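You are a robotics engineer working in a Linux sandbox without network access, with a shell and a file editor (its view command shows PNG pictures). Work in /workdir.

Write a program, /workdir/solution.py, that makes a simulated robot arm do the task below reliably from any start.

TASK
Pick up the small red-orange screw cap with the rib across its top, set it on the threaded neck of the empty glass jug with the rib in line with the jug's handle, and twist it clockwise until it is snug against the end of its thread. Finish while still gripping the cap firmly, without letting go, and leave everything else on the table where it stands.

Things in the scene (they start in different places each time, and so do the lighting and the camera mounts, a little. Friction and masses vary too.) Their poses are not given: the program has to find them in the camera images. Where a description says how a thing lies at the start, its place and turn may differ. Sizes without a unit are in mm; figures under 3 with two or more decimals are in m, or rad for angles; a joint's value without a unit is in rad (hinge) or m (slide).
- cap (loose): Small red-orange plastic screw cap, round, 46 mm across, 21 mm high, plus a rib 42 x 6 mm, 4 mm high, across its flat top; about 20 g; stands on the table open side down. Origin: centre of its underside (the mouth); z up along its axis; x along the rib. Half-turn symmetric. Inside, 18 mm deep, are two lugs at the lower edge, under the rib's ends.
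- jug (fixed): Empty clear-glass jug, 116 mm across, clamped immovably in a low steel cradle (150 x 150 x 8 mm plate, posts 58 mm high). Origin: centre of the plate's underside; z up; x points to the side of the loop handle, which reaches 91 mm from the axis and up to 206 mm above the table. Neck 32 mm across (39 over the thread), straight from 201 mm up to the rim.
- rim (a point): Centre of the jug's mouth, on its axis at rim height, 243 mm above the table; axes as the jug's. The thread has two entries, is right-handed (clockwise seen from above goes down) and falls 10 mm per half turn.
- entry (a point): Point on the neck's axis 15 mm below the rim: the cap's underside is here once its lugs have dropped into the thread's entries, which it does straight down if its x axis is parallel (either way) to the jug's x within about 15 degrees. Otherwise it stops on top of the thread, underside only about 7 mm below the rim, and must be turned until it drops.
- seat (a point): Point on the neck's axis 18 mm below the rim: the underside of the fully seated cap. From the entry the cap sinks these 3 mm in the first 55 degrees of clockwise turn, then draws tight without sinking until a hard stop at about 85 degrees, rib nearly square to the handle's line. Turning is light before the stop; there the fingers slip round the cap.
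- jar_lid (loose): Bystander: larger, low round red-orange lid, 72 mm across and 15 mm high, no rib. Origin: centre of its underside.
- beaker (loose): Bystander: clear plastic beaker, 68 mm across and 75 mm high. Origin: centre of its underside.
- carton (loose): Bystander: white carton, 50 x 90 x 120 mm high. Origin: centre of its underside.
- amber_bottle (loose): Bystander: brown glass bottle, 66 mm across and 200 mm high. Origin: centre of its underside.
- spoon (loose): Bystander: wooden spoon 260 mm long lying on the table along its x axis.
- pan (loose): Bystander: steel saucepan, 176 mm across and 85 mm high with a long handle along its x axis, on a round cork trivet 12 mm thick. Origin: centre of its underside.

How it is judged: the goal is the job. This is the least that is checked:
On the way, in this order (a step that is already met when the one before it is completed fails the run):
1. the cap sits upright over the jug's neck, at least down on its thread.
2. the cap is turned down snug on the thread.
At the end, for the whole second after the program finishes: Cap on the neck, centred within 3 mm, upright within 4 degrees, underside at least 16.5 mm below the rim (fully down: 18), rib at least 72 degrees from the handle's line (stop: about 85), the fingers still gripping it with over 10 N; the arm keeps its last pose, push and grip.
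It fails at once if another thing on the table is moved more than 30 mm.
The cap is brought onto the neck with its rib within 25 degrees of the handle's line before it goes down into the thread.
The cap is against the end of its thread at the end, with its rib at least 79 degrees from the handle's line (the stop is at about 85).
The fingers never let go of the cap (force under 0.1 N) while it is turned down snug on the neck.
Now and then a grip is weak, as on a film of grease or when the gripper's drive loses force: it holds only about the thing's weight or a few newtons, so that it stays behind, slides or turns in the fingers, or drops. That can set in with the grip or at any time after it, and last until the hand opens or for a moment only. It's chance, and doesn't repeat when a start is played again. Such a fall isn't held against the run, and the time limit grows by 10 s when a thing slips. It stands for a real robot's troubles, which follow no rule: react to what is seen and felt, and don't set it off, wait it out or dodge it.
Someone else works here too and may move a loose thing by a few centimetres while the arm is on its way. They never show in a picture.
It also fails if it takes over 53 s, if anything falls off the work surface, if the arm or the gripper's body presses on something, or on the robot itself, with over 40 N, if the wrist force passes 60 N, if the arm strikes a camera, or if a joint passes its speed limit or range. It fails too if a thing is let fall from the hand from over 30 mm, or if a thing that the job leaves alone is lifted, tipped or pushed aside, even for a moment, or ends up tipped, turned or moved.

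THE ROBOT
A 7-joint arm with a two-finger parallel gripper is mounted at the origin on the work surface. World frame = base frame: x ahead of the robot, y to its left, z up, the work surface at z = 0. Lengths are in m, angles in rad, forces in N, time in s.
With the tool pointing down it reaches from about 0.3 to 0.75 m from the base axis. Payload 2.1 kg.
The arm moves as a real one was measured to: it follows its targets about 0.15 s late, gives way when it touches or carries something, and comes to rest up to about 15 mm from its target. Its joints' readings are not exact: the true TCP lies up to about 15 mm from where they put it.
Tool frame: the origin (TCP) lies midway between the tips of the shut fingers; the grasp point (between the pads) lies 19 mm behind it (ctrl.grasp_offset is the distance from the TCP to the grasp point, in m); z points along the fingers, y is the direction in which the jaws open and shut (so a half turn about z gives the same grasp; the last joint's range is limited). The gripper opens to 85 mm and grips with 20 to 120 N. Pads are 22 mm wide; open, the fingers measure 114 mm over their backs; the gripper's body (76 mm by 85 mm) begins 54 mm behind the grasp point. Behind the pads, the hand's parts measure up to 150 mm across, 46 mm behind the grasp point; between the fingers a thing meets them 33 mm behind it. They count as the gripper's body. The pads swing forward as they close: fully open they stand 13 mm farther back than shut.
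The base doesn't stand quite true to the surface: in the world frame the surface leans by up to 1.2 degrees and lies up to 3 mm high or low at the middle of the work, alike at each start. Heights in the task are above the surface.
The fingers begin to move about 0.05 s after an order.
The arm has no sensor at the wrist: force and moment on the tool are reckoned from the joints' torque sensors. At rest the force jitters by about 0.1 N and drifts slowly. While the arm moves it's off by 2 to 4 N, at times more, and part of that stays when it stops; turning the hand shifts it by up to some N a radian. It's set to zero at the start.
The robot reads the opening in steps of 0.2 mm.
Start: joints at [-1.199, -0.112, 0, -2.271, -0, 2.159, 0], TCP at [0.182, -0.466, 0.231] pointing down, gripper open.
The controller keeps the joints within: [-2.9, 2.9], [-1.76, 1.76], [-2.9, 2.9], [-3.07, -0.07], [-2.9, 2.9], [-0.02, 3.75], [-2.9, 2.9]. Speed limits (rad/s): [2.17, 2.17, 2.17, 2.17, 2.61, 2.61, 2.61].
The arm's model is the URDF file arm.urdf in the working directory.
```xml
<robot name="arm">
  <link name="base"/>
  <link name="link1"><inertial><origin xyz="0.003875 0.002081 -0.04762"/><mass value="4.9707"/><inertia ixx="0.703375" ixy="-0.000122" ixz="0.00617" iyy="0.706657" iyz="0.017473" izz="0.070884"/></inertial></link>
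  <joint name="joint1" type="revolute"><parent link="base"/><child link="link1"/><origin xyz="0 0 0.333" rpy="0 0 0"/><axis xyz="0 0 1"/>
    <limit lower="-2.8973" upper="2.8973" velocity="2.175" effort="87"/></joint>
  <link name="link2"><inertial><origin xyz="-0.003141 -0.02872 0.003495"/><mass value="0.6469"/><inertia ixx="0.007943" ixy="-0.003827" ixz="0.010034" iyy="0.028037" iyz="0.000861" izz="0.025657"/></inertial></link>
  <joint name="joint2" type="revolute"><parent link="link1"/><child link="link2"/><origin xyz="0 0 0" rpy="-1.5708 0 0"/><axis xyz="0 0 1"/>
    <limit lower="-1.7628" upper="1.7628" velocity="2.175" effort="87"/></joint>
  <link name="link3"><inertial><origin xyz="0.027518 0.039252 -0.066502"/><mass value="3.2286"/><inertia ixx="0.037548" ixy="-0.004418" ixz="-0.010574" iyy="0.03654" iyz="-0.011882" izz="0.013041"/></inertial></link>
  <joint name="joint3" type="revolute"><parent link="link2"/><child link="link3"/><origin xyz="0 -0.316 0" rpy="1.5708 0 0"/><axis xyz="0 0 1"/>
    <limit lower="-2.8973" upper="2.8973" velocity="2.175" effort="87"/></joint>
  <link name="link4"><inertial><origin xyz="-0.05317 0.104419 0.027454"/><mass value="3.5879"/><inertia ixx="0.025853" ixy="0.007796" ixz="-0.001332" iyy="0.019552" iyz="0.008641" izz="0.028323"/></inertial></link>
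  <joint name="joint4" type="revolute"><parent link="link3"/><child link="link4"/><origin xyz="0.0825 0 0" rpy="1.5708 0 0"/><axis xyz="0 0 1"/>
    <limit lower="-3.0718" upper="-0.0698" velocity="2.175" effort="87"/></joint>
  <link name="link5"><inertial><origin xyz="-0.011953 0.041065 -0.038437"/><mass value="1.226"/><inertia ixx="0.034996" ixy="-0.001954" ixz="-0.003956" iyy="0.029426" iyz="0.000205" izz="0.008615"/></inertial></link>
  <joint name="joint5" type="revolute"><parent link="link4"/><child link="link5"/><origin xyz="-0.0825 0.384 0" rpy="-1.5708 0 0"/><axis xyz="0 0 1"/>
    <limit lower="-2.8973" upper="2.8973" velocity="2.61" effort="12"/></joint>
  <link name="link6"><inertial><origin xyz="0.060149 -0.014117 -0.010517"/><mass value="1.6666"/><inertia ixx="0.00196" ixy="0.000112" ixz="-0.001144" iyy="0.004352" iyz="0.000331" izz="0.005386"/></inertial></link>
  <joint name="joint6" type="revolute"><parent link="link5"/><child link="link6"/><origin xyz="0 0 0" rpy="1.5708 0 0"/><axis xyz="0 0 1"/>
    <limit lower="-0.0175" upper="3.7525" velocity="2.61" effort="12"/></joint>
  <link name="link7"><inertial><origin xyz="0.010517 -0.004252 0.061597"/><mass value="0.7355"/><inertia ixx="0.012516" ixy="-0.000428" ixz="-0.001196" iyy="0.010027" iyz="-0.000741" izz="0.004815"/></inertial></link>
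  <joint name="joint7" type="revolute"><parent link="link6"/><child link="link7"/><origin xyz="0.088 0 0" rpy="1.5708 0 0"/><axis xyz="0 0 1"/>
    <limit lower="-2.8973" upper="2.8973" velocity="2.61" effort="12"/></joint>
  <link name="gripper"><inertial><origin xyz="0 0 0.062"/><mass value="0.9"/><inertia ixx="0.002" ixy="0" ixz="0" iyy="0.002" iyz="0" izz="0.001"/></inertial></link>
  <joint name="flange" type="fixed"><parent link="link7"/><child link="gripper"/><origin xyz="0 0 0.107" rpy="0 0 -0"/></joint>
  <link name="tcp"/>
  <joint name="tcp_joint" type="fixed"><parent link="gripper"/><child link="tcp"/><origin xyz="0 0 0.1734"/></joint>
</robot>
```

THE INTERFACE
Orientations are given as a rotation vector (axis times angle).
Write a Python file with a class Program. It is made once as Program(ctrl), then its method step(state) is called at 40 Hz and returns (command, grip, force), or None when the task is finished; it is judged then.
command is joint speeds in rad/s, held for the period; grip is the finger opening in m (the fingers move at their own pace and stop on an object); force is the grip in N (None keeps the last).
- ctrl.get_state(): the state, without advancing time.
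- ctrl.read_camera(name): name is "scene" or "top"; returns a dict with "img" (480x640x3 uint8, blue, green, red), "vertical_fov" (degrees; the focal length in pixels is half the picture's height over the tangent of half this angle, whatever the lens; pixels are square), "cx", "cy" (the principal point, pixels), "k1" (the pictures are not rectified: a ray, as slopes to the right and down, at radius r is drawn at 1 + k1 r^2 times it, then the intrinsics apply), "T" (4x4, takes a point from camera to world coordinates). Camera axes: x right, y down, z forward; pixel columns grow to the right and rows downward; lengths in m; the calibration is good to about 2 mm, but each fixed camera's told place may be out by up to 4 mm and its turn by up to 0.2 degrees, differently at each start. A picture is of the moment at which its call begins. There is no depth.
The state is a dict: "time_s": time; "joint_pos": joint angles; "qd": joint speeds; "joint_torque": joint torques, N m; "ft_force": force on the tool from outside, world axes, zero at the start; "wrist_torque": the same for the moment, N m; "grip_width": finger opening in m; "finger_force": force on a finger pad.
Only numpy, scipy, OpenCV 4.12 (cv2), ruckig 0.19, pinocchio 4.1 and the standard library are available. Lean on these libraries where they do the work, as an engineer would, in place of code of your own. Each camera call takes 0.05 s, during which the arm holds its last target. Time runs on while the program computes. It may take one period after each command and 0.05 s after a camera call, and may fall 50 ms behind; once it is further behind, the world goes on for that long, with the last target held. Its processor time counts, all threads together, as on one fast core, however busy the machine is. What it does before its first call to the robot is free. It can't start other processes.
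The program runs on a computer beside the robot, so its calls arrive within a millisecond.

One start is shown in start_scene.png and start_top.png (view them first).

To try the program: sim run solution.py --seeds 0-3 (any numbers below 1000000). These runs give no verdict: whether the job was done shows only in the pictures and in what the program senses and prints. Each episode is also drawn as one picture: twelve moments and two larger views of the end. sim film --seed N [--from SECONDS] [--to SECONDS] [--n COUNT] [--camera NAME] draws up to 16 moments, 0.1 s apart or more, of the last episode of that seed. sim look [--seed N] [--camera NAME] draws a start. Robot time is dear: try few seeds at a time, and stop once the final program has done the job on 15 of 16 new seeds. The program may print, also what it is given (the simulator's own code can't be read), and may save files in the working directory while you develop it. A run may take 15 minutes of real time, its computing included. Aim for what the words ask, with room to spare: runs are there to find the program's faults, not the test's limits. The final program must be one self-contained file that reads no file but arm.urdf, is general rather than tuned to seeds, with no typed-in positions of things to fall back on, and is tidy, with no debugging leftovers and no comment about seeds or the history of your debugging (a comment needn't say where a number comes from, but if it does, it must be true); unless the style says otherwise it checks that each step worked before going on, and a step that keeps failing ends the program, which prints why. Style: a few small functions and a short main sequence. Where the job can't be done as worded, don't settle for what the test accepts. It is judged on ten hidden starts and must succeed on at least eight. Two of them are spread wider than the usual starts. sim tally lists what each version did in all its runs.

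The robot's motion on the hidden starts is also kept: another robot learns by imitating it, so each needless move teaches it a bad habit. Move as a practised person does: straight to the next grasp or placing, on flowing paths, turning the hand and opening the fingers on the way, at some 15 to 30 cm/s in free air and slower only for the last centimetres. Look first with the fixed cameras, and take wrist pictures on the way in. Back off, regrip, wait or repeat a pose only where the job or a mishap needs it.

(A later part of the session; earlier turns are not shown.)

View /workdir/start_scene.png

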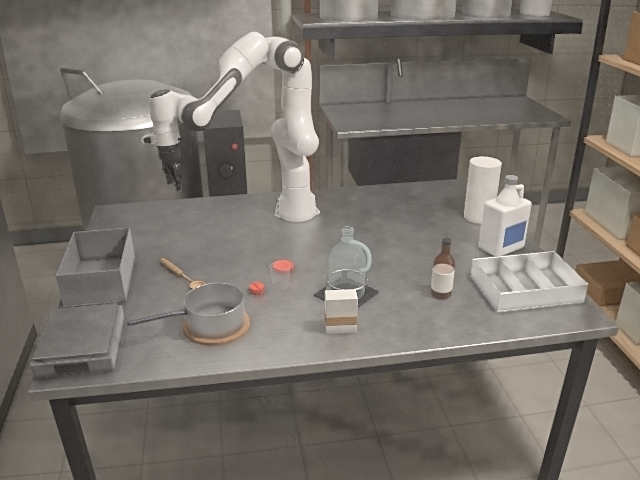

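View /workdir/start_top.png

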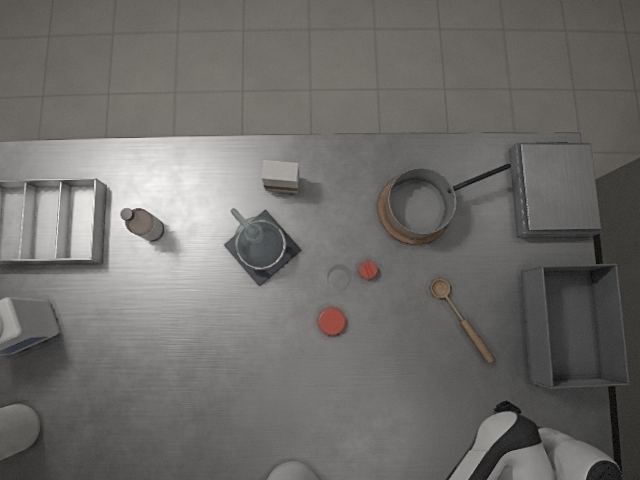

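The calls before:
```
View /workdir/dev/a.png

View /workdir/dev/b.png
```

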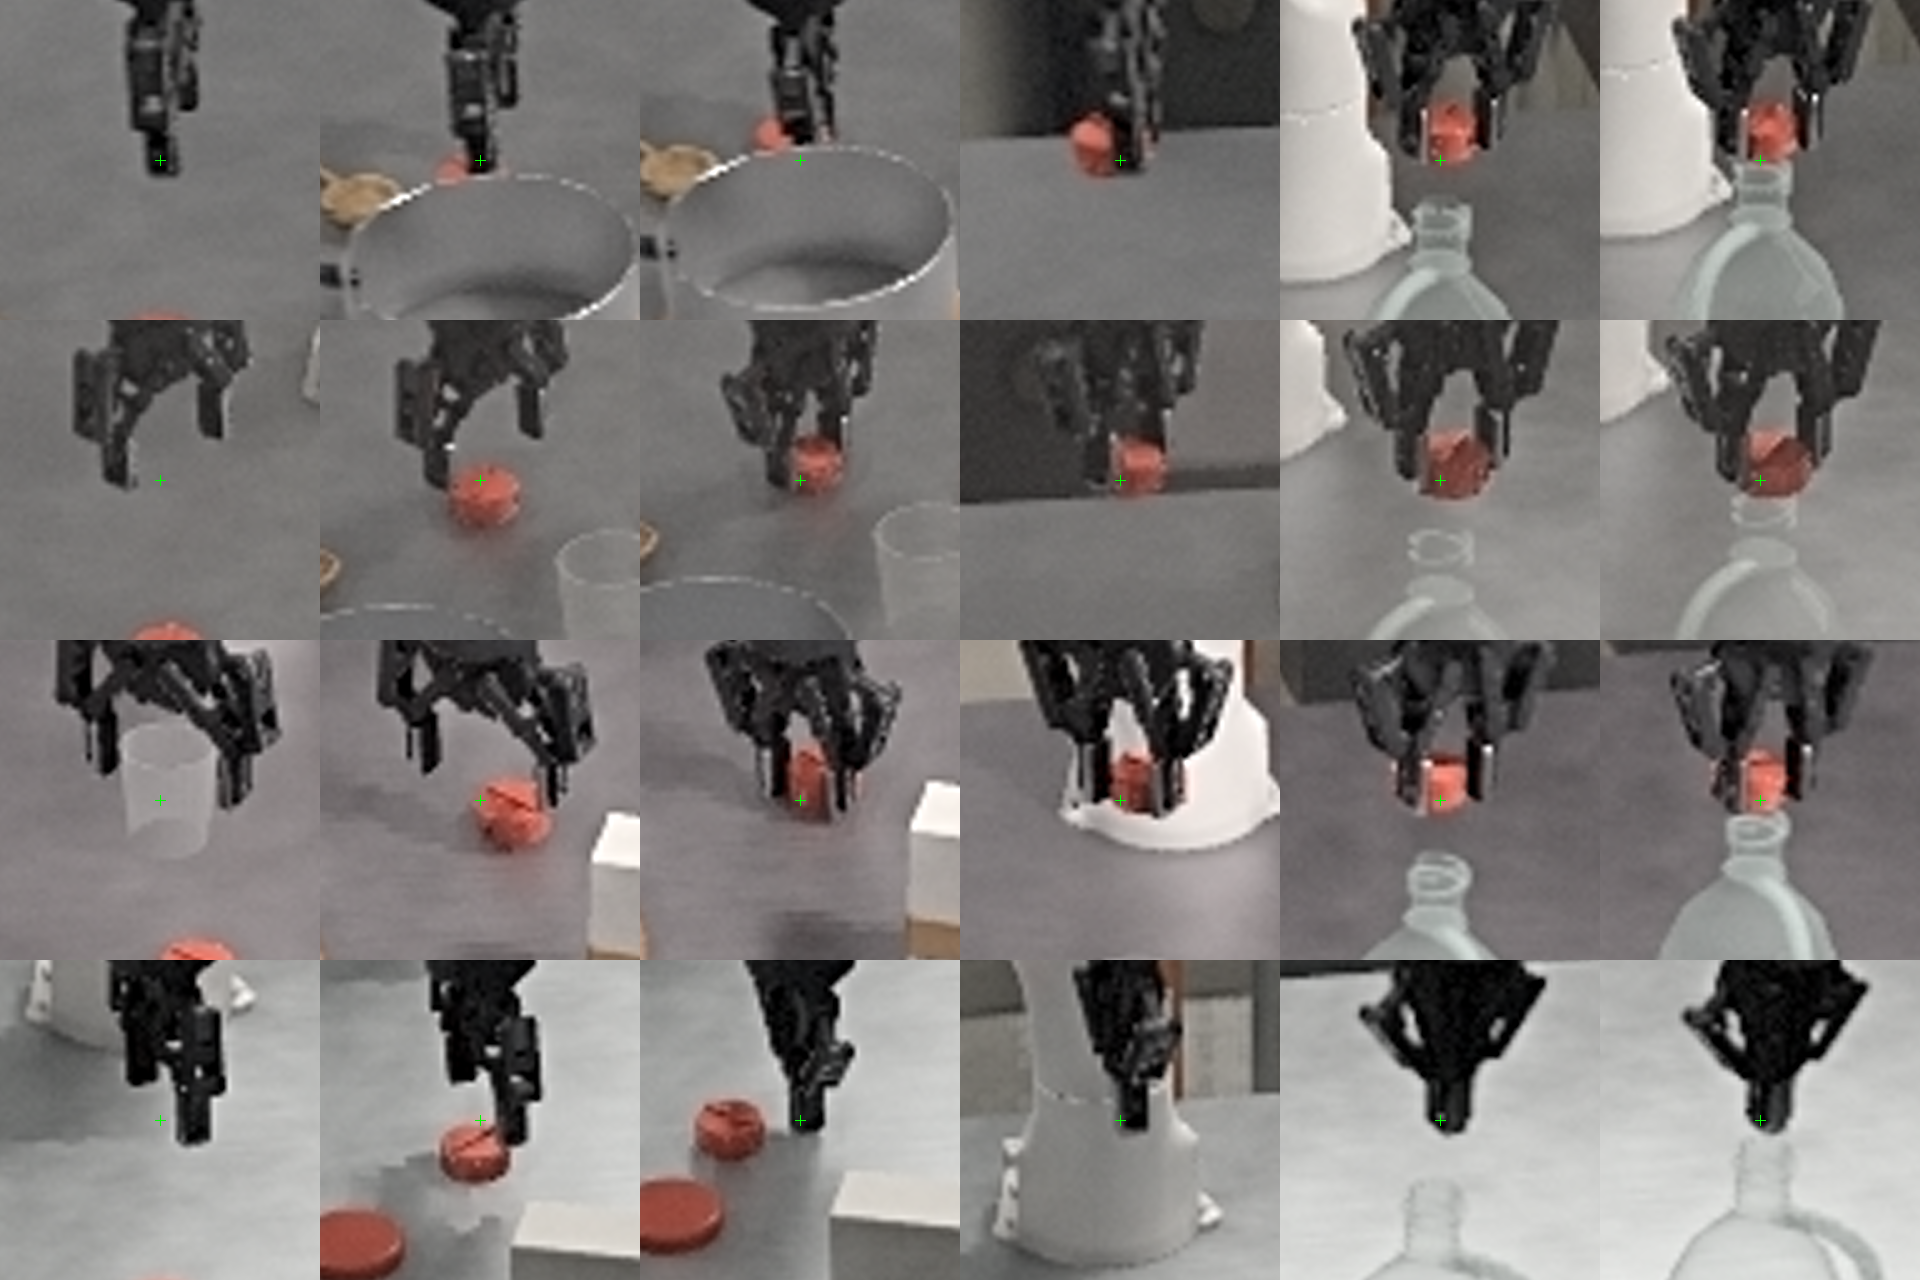

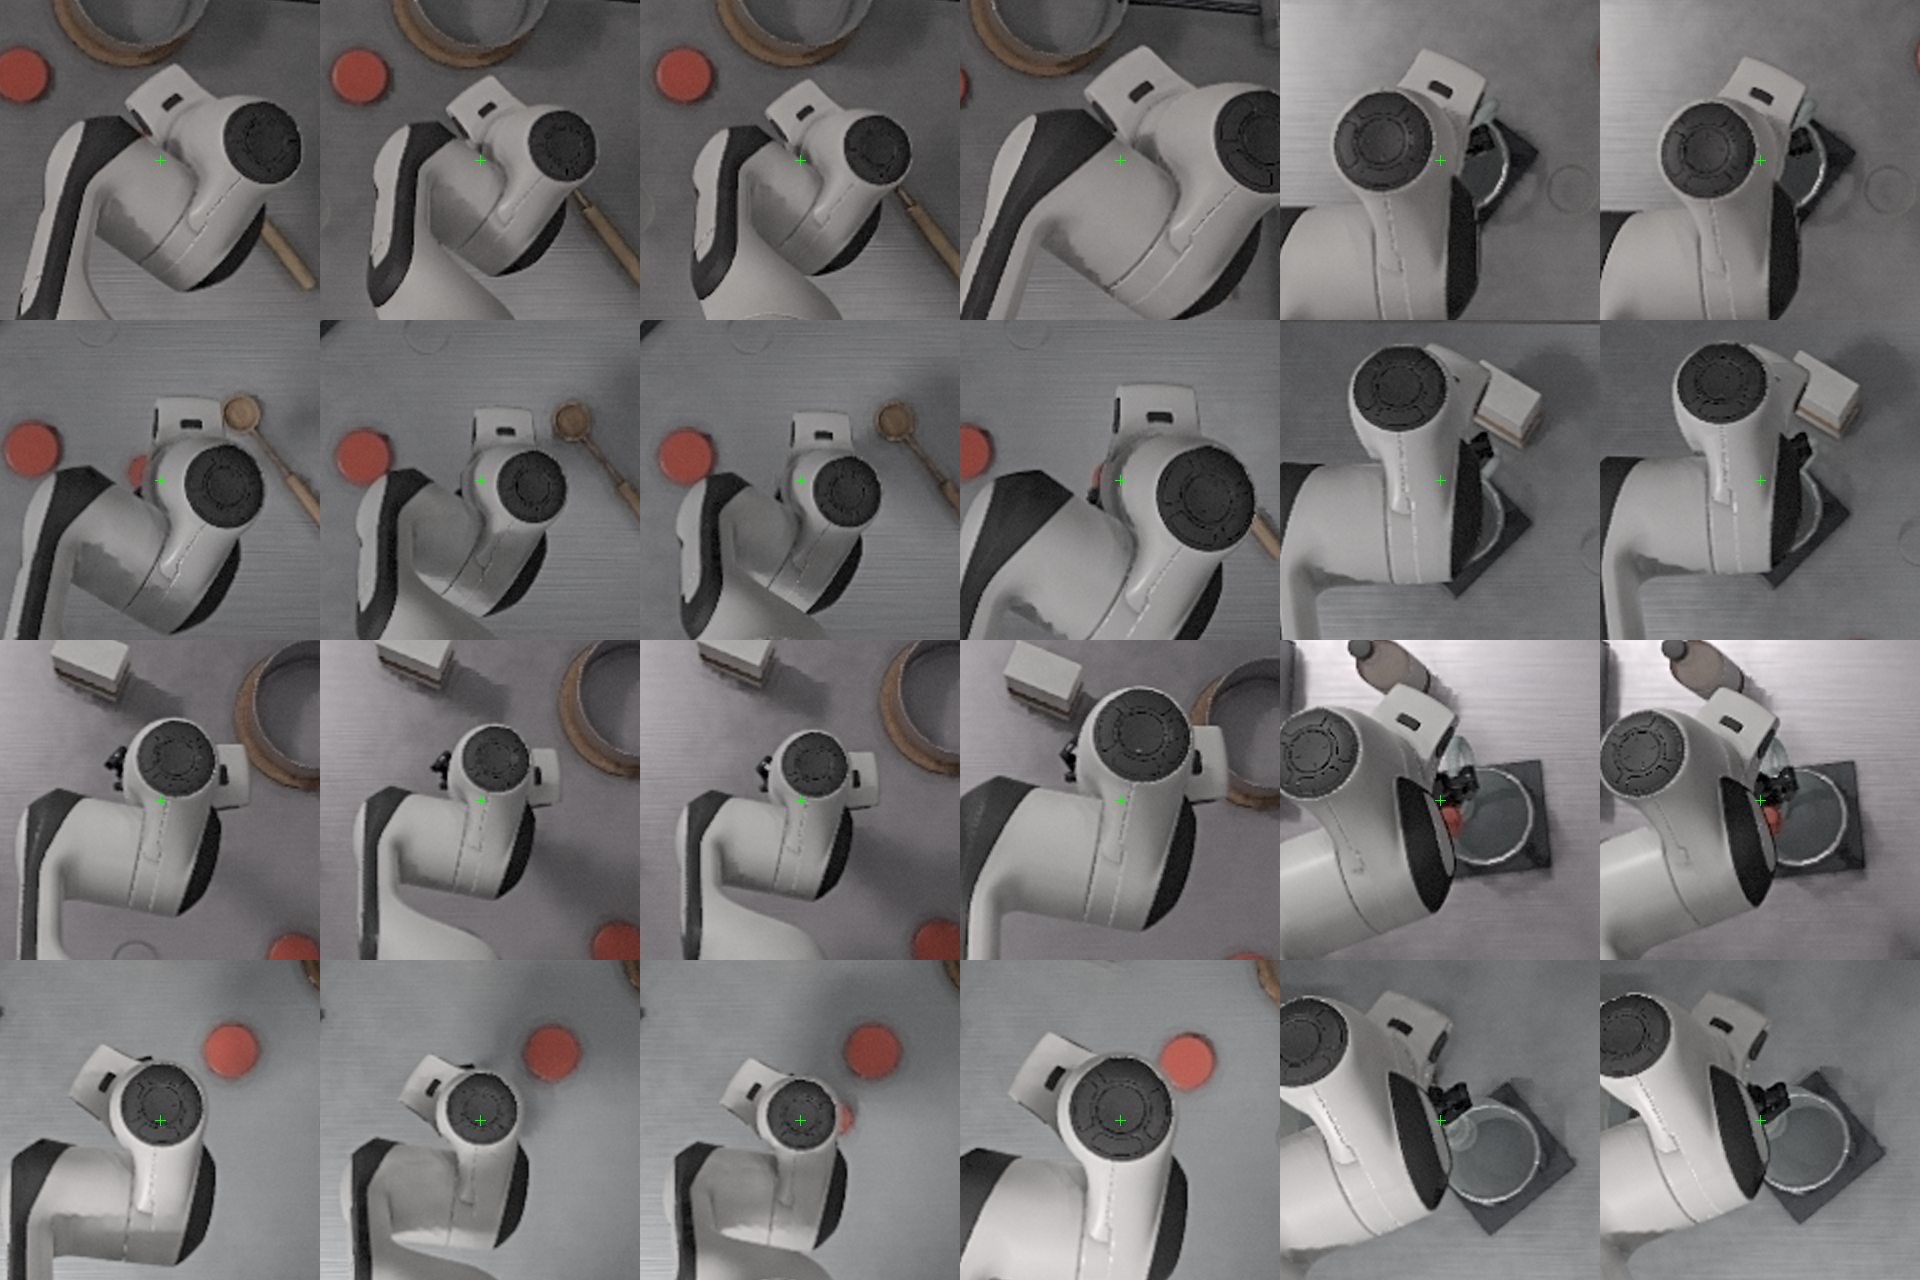

